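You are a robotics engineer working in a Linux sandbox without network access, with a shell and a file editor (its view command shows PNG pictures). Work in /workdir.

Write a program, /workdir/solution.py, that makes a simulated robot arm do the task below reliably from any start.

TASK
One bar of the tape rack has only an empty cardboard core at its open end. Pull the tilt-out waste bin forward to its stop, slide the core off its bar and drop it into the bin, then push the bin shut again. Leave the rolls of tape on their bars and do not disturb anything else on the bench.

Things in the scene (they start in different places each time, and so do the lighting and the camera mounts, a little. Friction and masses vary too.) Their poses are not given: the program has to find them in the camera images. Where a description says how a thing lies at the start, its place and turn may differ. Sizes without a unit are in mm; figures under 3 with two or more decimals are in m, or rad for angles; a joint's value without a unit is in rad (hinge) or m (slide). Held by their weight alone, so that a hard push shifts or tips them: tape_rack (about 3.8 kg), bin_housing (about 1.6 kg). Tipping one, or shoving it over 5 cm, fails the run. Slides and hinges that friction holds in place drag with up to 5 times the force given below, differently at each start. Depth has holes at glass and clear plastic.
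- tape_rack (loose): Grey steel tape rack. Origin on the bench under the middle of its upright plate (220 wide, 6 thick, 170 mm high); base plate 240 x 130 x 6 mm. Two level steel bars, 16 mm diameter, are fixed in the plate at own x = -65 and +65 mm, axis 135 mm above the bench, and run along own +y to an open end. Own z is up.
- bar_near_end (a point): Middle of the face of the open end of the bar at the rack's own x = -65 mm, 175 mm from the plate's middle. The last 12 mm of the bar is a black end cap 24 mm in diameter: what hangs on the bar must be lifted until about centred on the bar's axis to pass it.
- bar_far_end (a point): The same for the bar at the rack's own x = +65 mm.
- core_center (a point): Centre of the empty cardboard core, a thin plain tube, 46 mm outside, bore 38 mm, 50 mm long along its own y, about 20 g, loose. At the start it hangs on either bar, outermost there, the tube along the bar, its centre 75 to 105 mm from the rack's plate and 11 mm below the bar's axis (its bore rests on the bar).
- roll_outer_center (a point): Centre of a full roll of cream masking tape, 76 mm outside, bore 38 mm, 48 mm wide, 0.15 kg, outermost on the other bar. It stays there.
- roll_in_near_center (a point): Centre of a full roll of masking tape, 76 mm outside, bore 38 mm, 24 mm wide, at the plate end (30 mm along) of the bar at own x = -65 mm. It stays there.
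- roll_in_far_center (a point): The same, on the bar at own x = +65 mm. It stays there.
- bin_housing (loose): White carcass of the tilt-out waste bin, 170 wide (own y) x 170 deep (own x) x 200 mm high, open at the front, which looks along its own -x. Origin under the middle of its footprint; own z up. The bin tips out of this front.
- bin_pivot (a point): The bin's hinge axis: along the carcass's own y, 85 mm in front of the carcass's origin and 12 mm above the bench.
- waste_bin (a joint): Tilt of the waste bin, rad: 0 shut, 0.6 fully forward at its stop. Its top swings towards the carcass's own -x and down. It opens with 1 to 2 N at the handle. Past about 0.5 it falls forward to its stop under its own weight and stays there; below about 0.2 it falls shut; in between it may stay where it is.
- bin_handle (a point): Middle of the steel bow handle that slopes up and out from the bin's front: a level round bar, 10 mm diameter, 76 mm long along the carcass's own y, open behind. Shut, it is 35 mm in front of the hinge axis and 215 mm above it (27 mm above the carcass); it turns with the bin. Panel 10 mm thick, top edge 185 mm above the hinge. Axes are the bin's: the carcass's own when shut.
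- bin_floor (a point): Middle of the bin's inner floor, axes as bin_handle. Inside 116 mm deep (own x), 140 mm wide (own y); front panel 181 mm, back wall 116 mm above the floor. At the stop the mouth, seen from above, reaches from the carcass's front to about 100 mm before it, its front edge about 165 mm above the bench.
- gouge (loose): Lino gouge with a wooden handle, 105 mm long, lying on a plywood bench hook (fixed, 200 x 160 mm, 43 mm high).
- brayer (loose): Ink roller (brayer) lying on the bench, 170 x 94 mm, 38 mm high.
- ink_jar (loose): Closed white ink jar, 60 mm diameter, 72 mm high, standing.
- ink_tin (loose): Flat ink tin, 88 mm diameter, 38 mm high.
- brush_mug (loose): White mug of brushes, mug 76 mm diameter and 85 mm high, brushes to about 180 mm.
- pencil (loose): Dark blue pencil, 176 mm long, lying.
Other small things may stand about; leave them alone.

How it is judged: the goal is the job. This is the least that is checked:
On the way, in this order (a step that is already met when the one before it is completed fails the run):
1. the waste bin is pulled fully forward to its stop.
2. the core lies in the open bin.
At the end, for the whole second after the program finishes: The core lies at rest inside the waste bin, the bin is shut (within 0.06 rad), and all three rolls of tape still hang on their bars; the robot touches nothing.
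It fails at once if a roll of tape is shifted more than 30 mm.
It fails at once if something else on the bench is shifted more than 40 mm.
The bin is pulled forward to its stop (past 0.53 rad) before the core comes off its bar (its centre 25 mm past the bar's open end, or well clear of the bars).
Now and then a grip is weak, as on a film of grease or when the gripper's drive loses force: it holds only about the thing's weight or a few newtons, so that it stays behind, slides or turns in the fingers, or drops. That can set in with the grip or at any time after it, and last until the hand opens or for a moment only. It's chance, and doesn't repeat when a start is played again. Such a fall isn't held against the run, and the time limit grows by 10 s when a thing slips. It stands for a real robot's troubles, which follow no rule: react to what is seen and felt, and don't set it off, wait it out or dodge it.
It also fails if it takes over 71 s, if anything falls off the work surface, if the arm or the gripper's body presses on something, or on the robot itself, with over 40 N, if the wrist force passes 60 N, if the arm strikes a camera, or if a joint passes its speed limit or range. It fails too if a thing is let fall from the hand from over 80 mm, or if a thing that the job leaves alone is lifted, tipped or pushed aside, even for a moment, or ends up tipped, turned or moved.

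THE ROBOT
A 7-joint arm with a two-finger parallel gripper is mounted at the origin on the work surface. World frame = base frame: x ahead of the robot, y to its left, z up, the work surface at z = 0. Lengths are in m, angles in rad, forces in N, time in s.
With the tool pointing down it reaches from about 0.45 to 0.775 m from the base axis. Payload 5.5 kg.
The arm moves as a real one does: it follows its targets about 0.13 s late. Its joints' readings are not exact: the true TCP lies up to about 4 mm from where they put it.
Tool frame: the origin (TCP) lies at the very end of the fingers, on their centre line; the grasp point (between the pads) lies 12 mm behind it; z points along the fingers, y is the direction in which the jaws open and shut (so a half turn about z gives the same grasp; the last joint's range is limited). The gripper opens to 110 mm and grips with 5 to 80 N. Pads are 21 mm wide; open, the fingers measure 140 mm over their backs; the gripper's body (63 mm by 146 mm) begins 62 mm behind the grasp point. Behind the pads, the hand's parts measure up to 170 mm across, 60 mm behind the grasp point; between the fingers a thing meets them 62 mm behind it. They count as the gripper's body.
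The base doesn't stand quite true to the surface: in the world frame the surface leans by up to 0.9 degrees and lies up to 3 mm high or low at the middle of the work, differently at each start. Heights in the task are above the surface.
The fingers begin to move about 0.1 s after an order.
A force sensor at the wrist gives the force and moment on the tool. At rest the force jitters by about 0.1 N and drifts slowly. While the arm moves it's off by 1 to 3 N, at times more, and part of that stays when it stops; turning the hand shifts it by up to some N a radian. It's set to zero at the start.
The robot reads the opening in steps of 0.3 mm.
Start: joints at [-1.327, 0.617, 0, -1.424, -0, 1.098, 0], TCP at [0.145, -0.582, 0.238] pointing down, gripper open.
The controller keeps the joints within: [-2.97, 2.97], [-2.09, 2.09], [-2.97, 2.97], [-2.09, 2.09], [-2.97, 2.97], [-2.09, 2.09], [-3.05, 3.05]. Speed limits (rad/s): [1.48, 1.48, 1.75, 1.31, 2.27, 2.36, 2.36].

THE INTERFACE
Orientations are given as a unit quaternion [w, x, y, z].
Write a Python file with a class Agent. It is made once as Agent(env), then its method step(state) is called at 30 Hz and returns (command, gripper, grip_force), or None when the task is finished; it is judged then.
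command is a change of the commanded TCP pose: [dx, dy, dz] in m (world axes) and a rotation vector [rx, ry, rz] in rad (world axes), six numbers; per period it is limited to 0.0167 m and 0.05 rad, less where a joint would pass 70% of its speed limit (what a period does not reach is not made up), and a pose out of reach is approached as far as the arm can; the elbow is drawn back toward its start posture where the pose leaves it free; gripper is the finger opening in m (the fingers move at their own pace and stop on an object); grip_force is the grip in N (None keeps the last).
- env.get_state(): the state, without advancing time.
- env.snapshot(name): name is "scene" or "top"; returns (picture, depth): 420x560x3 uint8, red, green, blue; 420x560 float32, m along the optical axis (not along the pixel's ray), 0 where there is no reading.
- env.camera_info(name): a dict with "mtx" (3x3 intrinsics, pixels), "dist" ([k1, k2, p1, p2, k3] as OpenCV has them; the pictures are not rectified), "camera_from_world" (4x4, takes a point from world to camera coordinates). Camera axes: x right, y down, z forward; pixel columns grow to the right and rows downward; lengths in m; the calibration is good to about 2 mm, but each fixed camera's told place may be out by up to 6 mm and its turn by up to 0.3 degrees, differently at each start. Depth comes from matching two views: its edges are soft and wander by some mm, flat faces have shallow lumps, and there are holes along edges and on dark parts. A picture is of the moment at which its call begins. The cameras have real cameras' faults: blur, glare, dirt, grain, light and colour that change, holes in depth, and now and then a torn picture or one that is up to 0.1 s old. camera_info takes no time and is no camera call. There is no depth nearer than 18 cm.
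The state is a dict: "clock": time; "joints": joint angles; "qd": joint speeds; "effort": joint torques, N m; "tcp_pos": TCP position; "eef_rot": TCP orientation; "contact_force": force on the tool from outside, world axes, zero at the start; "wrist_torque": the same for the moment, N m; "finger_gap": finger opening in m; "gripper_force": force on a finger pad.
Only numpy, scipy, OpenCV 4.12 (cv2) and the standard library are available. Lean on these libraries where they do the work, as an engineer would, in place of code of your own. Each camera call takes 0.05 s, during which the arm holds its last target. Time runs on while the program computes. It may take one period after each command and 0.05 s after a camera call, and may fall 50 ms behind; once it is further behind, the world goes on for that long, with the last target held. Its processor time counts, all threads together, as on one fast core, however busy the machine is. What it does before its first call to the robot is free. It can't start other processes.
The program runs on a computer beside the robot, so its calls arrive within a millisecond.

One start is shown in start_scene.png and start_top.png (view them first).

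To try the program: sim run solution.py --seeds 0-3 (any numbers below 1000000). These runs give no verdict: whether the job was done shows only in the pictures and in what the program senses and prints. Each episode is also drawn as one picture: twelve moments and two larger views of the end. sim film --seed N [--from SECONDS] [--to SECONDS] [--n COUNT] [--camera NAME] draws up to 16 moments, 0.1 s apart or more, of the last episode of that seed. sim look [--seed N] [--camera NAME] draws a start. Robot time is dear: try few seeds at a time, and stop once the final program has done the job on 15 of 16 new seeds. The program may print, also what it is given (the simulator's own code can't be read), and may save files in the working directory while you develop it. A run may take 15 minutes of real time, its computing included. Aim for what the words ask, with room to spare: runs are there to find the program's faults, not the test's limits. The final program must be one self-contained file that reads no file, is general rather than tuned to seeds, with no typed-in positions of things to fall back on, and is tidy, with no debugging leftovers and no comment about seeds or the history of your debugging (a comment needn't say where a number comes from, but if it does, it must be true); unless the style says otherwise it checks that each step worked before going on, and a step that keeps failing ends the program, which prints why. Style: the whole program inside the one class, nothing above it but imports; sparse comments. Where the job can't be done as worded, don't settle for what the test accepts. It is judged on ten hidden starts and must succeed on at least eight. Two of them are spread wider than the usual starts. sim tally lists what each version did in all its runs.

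```bash
cd /workdir; ls -la; sim --help; nproc; python3 --version
```

View /workdir/start_scene.png

View /workdir/start_top.png

```text
total 536
drwxr-xr-x  3 agent agent   4096 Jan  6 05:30 .
drwxr-xr-x 23 root  root    4096 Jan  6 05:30 ..
drwxr-xr-x  2 agent agent   4096 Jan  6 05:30 pics
-rw-r--r--  1 agent agent 270016 Jan  1  1970 start_scene.png
-rw-r--r--  1 agent agent 263962 Jan  1  1970 start_top.png
usage: sim [-h] {run,look,film,tally} ...

positional arguments:
  {run,look,film,tally}

options:
  -h, --help            show this help message and exit
4
Python 3.13.15
```

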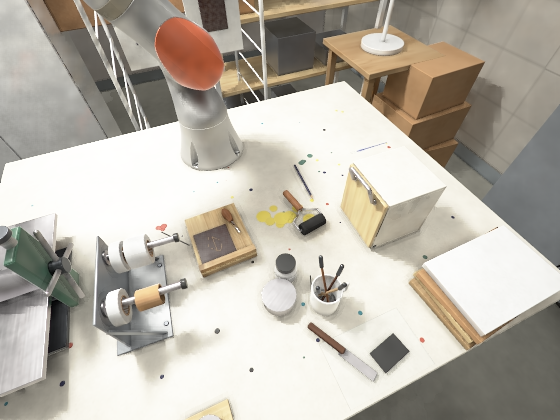

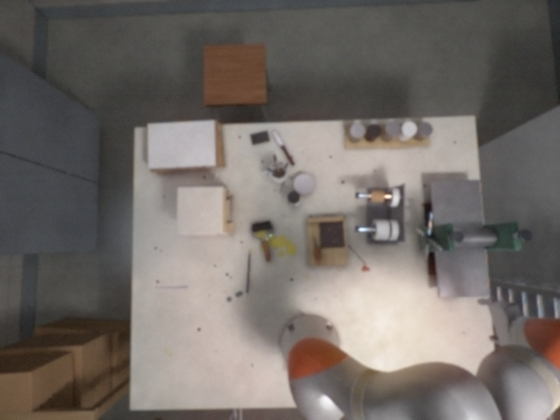

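```bash
cd /workdir; sim run --help; sim look --help; sim film --help; sim tally; ls pics; python3 -c "import numpy, scipy, cv2; print(numpy.__version__, scipy.__version__, cv2.__version__)"; python3 -c "import matplotlib; print(matplotlib.__version__)"
mkdir -p data
cat > grab.py <<'E'
import numpy as np, pickle, time, os
class Agent:
    def __init__(s, env):
        s.env=env
    def step(s, st):
        d={'state':st}
        for c in ('scene','top'):
            d[c]=[s.env.snapshot(c) for _ in range(5)]
            d[c+'_info']=s.env.camera_info(c)
        n=len(os.listdir('data'))
        name='data/g_%d.pkl'%time.time_ns()
        pickle.dump(d,open(name,'wb'))
        print(name, st, d['scene_info'], d['top_info'])
        return None
E
time sim run grab.py --seeds 0-0
```

```text
usage: sim run [-h] [--seeds SEEDS] [--film] program

positional arguments:
  program

options:
  -h, --help     show this help message and exit
  --seeds SEEDS
  --film
usage: sim look [-h] [--seed SEED] [--camera CAMERA]

options:
  -h, --help       show this help message and exit
  --seed SEED
  --camera CAMERA
usage: sim film [-h] [--seed SEED] [--from START] [--to STOP] [--n N]
                [--camera CAMERA]

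options:
  -h, --help       show this help message and exit
  --seed SEED
  --from START
  --to STOP
  --n N
  --camera CAMERA
no runs yet
2.3.5 1.16.1 4.12.0
seed 0: ran (1.8 s)
  peaks (forces smoothed over 0.04 s; joint_speed as a share of its limit): {'wrist_N': 0.03, 'joint_speed': 0.0}
  printed:
    data/g_1799213462516558280.pkl {'clock': 0.0, 'joints': array([-1.32700977e+00,  6.17294856e-01,  1.86979009e-05, -1.42439590e+00,
           -3.44054301e-08,  1.09827380e+00,  1.83370591e-05]), 'qd': array([-0.00055229, -0.00073898, -0.00070232, -0.00039475,  0.00022668,
            0.00087481,  0.0001557 ]), 'effort': array([-9.15518287e-02, -5.99065643e+01, -6.15001859e-01,  2.48528497e+01,
           -6.56836269e-01, -3.38004826e-02,  4.32687940e-03]), 'tcp_pos': array([ 0.14484618, -0.58229087,  0.23751481]), 'eef_rot': array([ 6.44674522e-04,  6.15882923e-01,  7.87837269e-01, -4.97098806e-04]), 'contact_force': array([0., 0., 0.]), 'wrist_torque': array([-0.00372074, -0.00240671, -0.00559659]), 'gripper_force': 0.0, 'finger_gap': 0.11049999999999999} {'mtx': array([[288.98333333,   0.        , 279.5       ],
           [  0.        , 288.98333333, 209.5       ],
           [  0.        ,   0.        ,   1.        ]]), 'dist': array([-0.0033,  0.0014,  0.    ,  0.    ,  0.    ]), 'camera_from_world': array([[ 0.34815819,  0.93734257,  0.0132207 , -0.22689713],
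           [ 0.74033756, -0.26627845, -0.6172488 , -0.25921203],
           [-0.57505319,  0.224688  , -0.78665693,  1.16834371],
           [ 0.        ,  0.        ,  0.        ,  1.        ]])} {'mtx': array([[306.53,   0.  , 284.54],
           [  0.  , 306.53, 218.32],
           [  0.  ,   0.  ,   1.  ]]), 'dist': array([0., 0., 0., 0., 0.]), 'camera_from_world': array([[ 0.01109968, -0.99989673, -0.00912871,  0.05812512],
           [-0.99692382, -0.01035741, -0.07768928,  0.51151931],
           [ 0.07758671,  0.00996296, -0.99693583,  1.26712962],
           [ 0.        ,  0.        ,  0.        ,  1.        ]])}
1 run
Traceback (most recent call last):
  File "<string>", line 1, in <module>
    import matplotlib; print(matplotlib.__version__)
    ^^^^^^^^^^^^^^^^^
ModuleNotFoundError: No module named 'matplotlib'

real	0m4.434s
user	0m0.018s
sys	0m0.004s
```

```bash
cd /workdir; rm data/*; sed -i "s/print(name, st.*/print(name)/" grab.py; for s in 0 1 2 3 4 5 6 7 8 9 10 11; do sim run grab.py --seeds $s-$s | head -1; mv data/g_* data/s$s.pkl; done; ls pics data
cat > view.py <<'E'
import pickle,cv2,numpy as np
ims=[];tops=[]
for s in range(12):
    d=pickle.load(open(f'data/s{s}.pkl','rb'))
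    ims.append(d['scene'][0][0][...,::-1]); tops.append(d['top'][0][0][...,::-1])
    T=np.linalg.inv(d['scene_info']['camera_from_world']);T2=np.linalg.inv(d['top_info']['camera_from_world'])
    print(s,T[:3,3].round(3),T2[:3,3].round(3), d['scene_info']['dist'])
cv2.imwrite('a.png',np.vstack([np.hstack(ims[i:i+3]) for i in range(0,12,3)]))
cv2.imwrite('b.png',np.vstack([np.hstack(tops[i:i+3]) for i in range(0,12,3)]))
E
python3 view.py
```

View /workdir/a.png

View /workdir/b.png

```text
seed 0: ran (1.8 s)
seed 1: ran (1.8 s)
seed 2: ran (1.8 s)
seed 3: ran (1.8 s)
seed 4: ran (1.8 s)
seed 5: ran (1.8 s)
seed 6: ran (1.8 s)
seed 7: ran (1.8 s)
seed 8: ran (1.8 s)
seed 9: ran (1.8 s)
seed 10: ran (1.8 s)
seed 11: ran (1.8 s)
data:
s0.pkl
s1.pkl
s10.pkl
s11.pkl
s2.pkl
s3.pkl
s4.pkl
s5.pkl
s6.pkl
s7.pkl
s8.pkl
s9.pkl

pics:
0 [ 0.943 -0.119  0.762] [0.411 0.051 1.304] [-0.0033  0.0014  0.      0.      0.    ]
1 [ 0.936 -0.091  0.756] [0.426 0.083 1.284] [-0.0033  0.0014  0.      0.      0.    ]
2 [ 0.913 -0.094  0.754] [0.404 0.04  1.283] [-0.0033  0.0014  0.      0.      0.    ]
3 [ 0.921 -0.09   0.76 ] [0.417 0.044 1.313] [-0.0033  0.0014  0.      0.      0.    ]
4 [ 0.962 -0.094  0.75 ] [0.438 0.057 1.31 ] [-0.0033  0.0014  0.      0.      0.    ]
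5 [ 0.955 -0.101  0.755] [0.414 0.044 1.313] [-0.0033  0.0014  0.      0.      0.    ]
6 [ 0.953 -0.087  0.763] [0.419 0.063 1.284] [-0.0033  0.0014  0.      0.      0.    ]
7 [ 0.913 -0.115  0.738] [0.386 0.046 1.292] [-0.0033  0.0014  0.      0.      0.    ]
8 [ 0.946 -0.073  0.753] [0.417 0.078 1.317] [-0.0033  0.0014  0.      0.      0.    ]
9 [ 0.921 -0.088  0.76 ] [0.438 0.064 1.3  ] [-0.0033  0.0014  0.      0.      0.    ]
10 [ 0.961 -0.103  0.734] [0.42  0.047 1.306] [-0.0033  0.0014  0.      0.      0.    ]
11 [ 0.92  -0.094  0.77 ] [0.414 0.069 1.314] [-0.0033  0.0014  0.      0.      0.    ]
```

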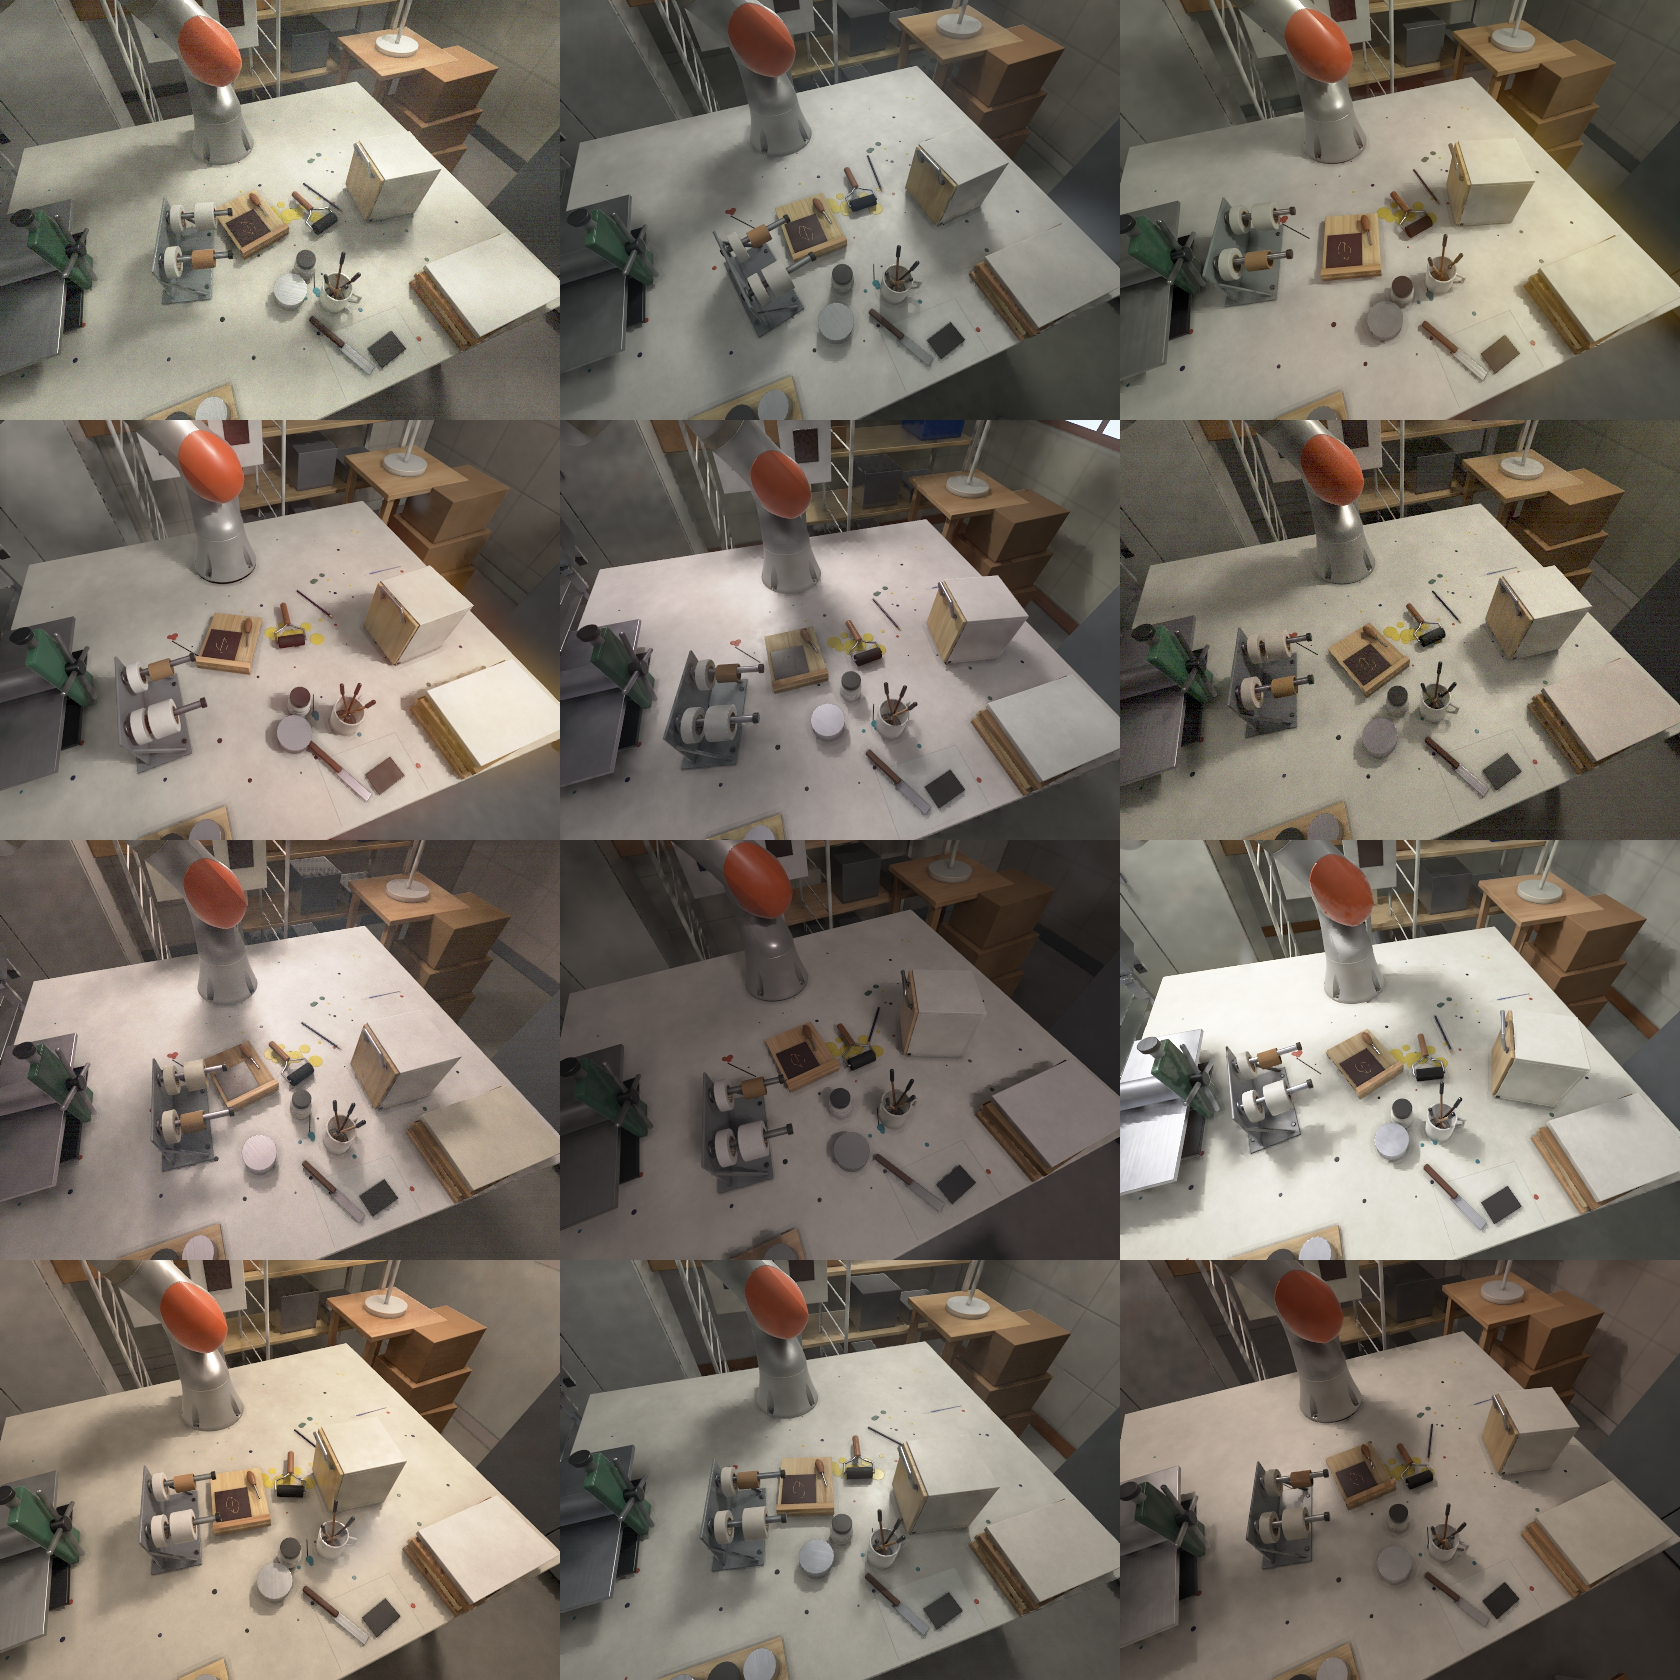

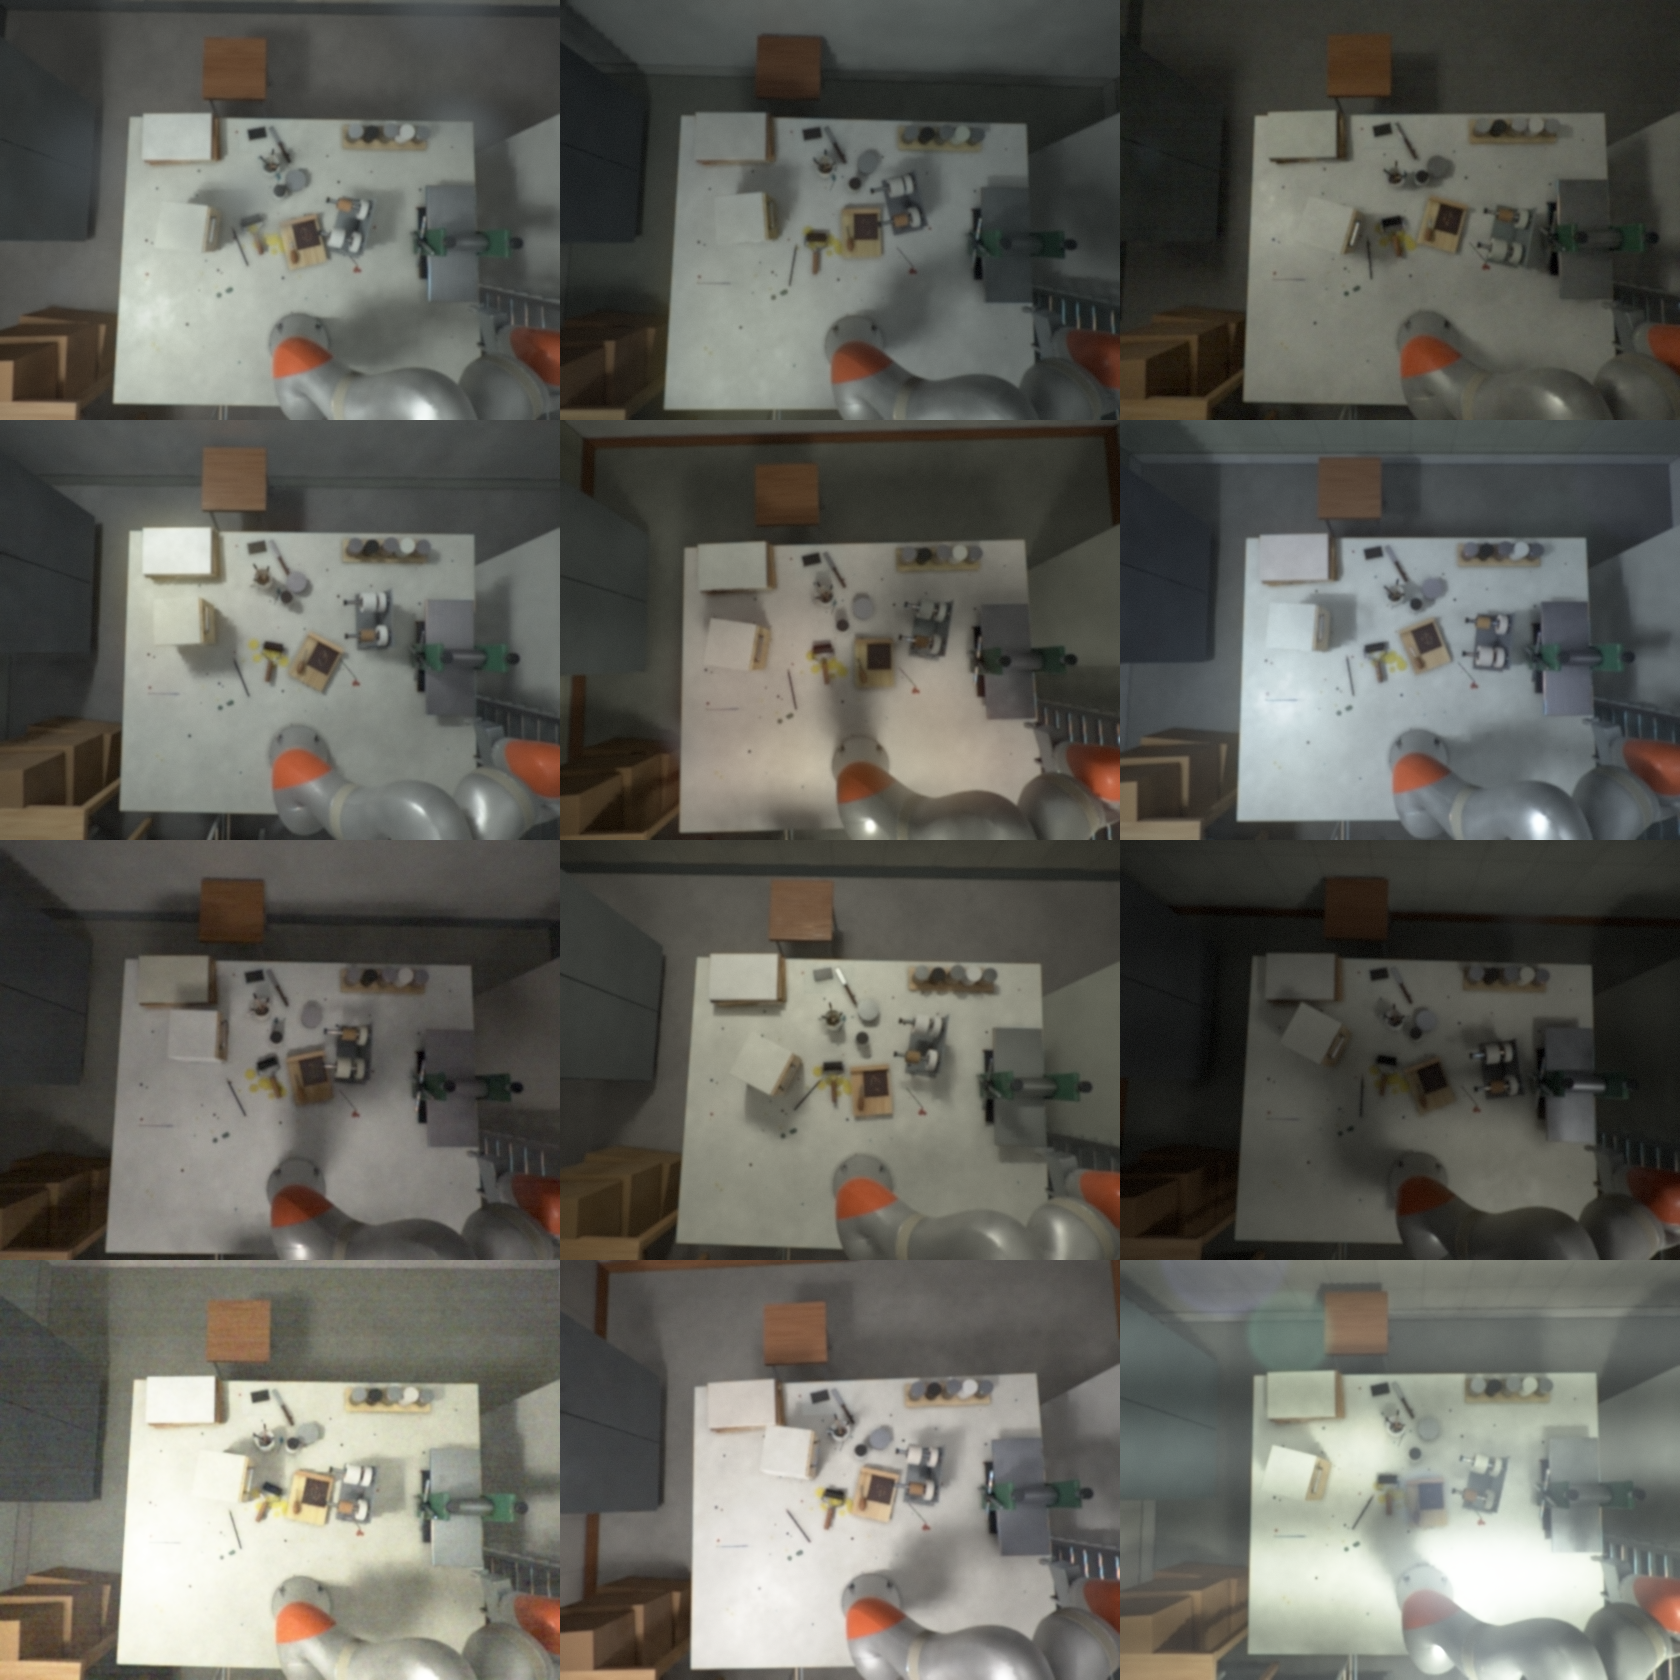

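```bash
cd /workdir; cat > common.py <<'E'
import pickle,cv2,numpy as np
def load(s): return pickle.load(open(f'data/s{s}.pkl','rb'))
def cloud(dep,info):
    h,w=dep.shape
    uv=np.stack(np.meshgrid(np.arange(w),np.arange(h)),-1).reshape(-1,1,2).astype(np.float32)
    r=cv2.undistortPoints(uv,info['mtx'],info['dist']).reshape(h,w,2)
    P=np.dstack([r*dep[...,None],dep])
    T=np.linalg.inv(info['camera_from_world'])
    P=P@T[:3,:3].T+T[:3,3]
    P[dep<=0]=np.nan
    return P
def col(z,lo,hi):
    c=cv2.applyColorMap(np.clip((np.nan_to_num(z)-lo)/(hi-lo)*255,0,255).astype(np.uint8),cv2.COLORMAP_TURBO); c[np.isnan(z)]=0; return c
E
cat > view.py <<'E'
from common import *
d=load(0)
rows=[]
for c,(x0,y0,x1,y1) in (('scene',(130,120,460,330)),('top',(130,120,460,330))):
    im,dep=d[c][0]
    P=cloud(dep,d[c+'_info'])
    D=np.array([x[1] for x in d[c]]);D[D==0]=np.nan
    print(c,'temporal std',np.nanmedian(np.nanstd(D,0)[y0:y1,x0:x1]))
    rows.append(np.hstack([cv2.resize(a[y0:y1,x0:x1],None,fx=3,fy=3,interpolation=cv2.INTER_NEAREST) for a in (im[...,::-1],col(P[...,2],-.01,.24))]))
    P2=cloud(np.nan_to_num(np.nanmedian(D,0)),d[c+'_info'])
    rows.append(np.hstack([cv2.resize(a[y0:y1,x0:x1],None,fx=3,fy=3,interpolation=cv2.INTER_NEAREST) for a in (col(P2[...,2],-.02,.02),col(P2[...,2],-.01,.24))]))
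cv2.imwrite('a.png',np.vstack(rows[:2]));cv2.imwrite('b.png',np.vstack(rows[2:]))
E
python3 view.py 2>&1 | grep -v -i warn
```

View /workdir/a.png

View /workdir/b.png

```text
  var = nanvar(a, axis=axis, dtype=dtype, out=out, ddof=ddof,
  P2=cloud(np.nan_to_num(np.nanmedian(D,0)),d[c+'_info'])
scene temporal std 0.0016786095
top temporal std 0.0033675055
```

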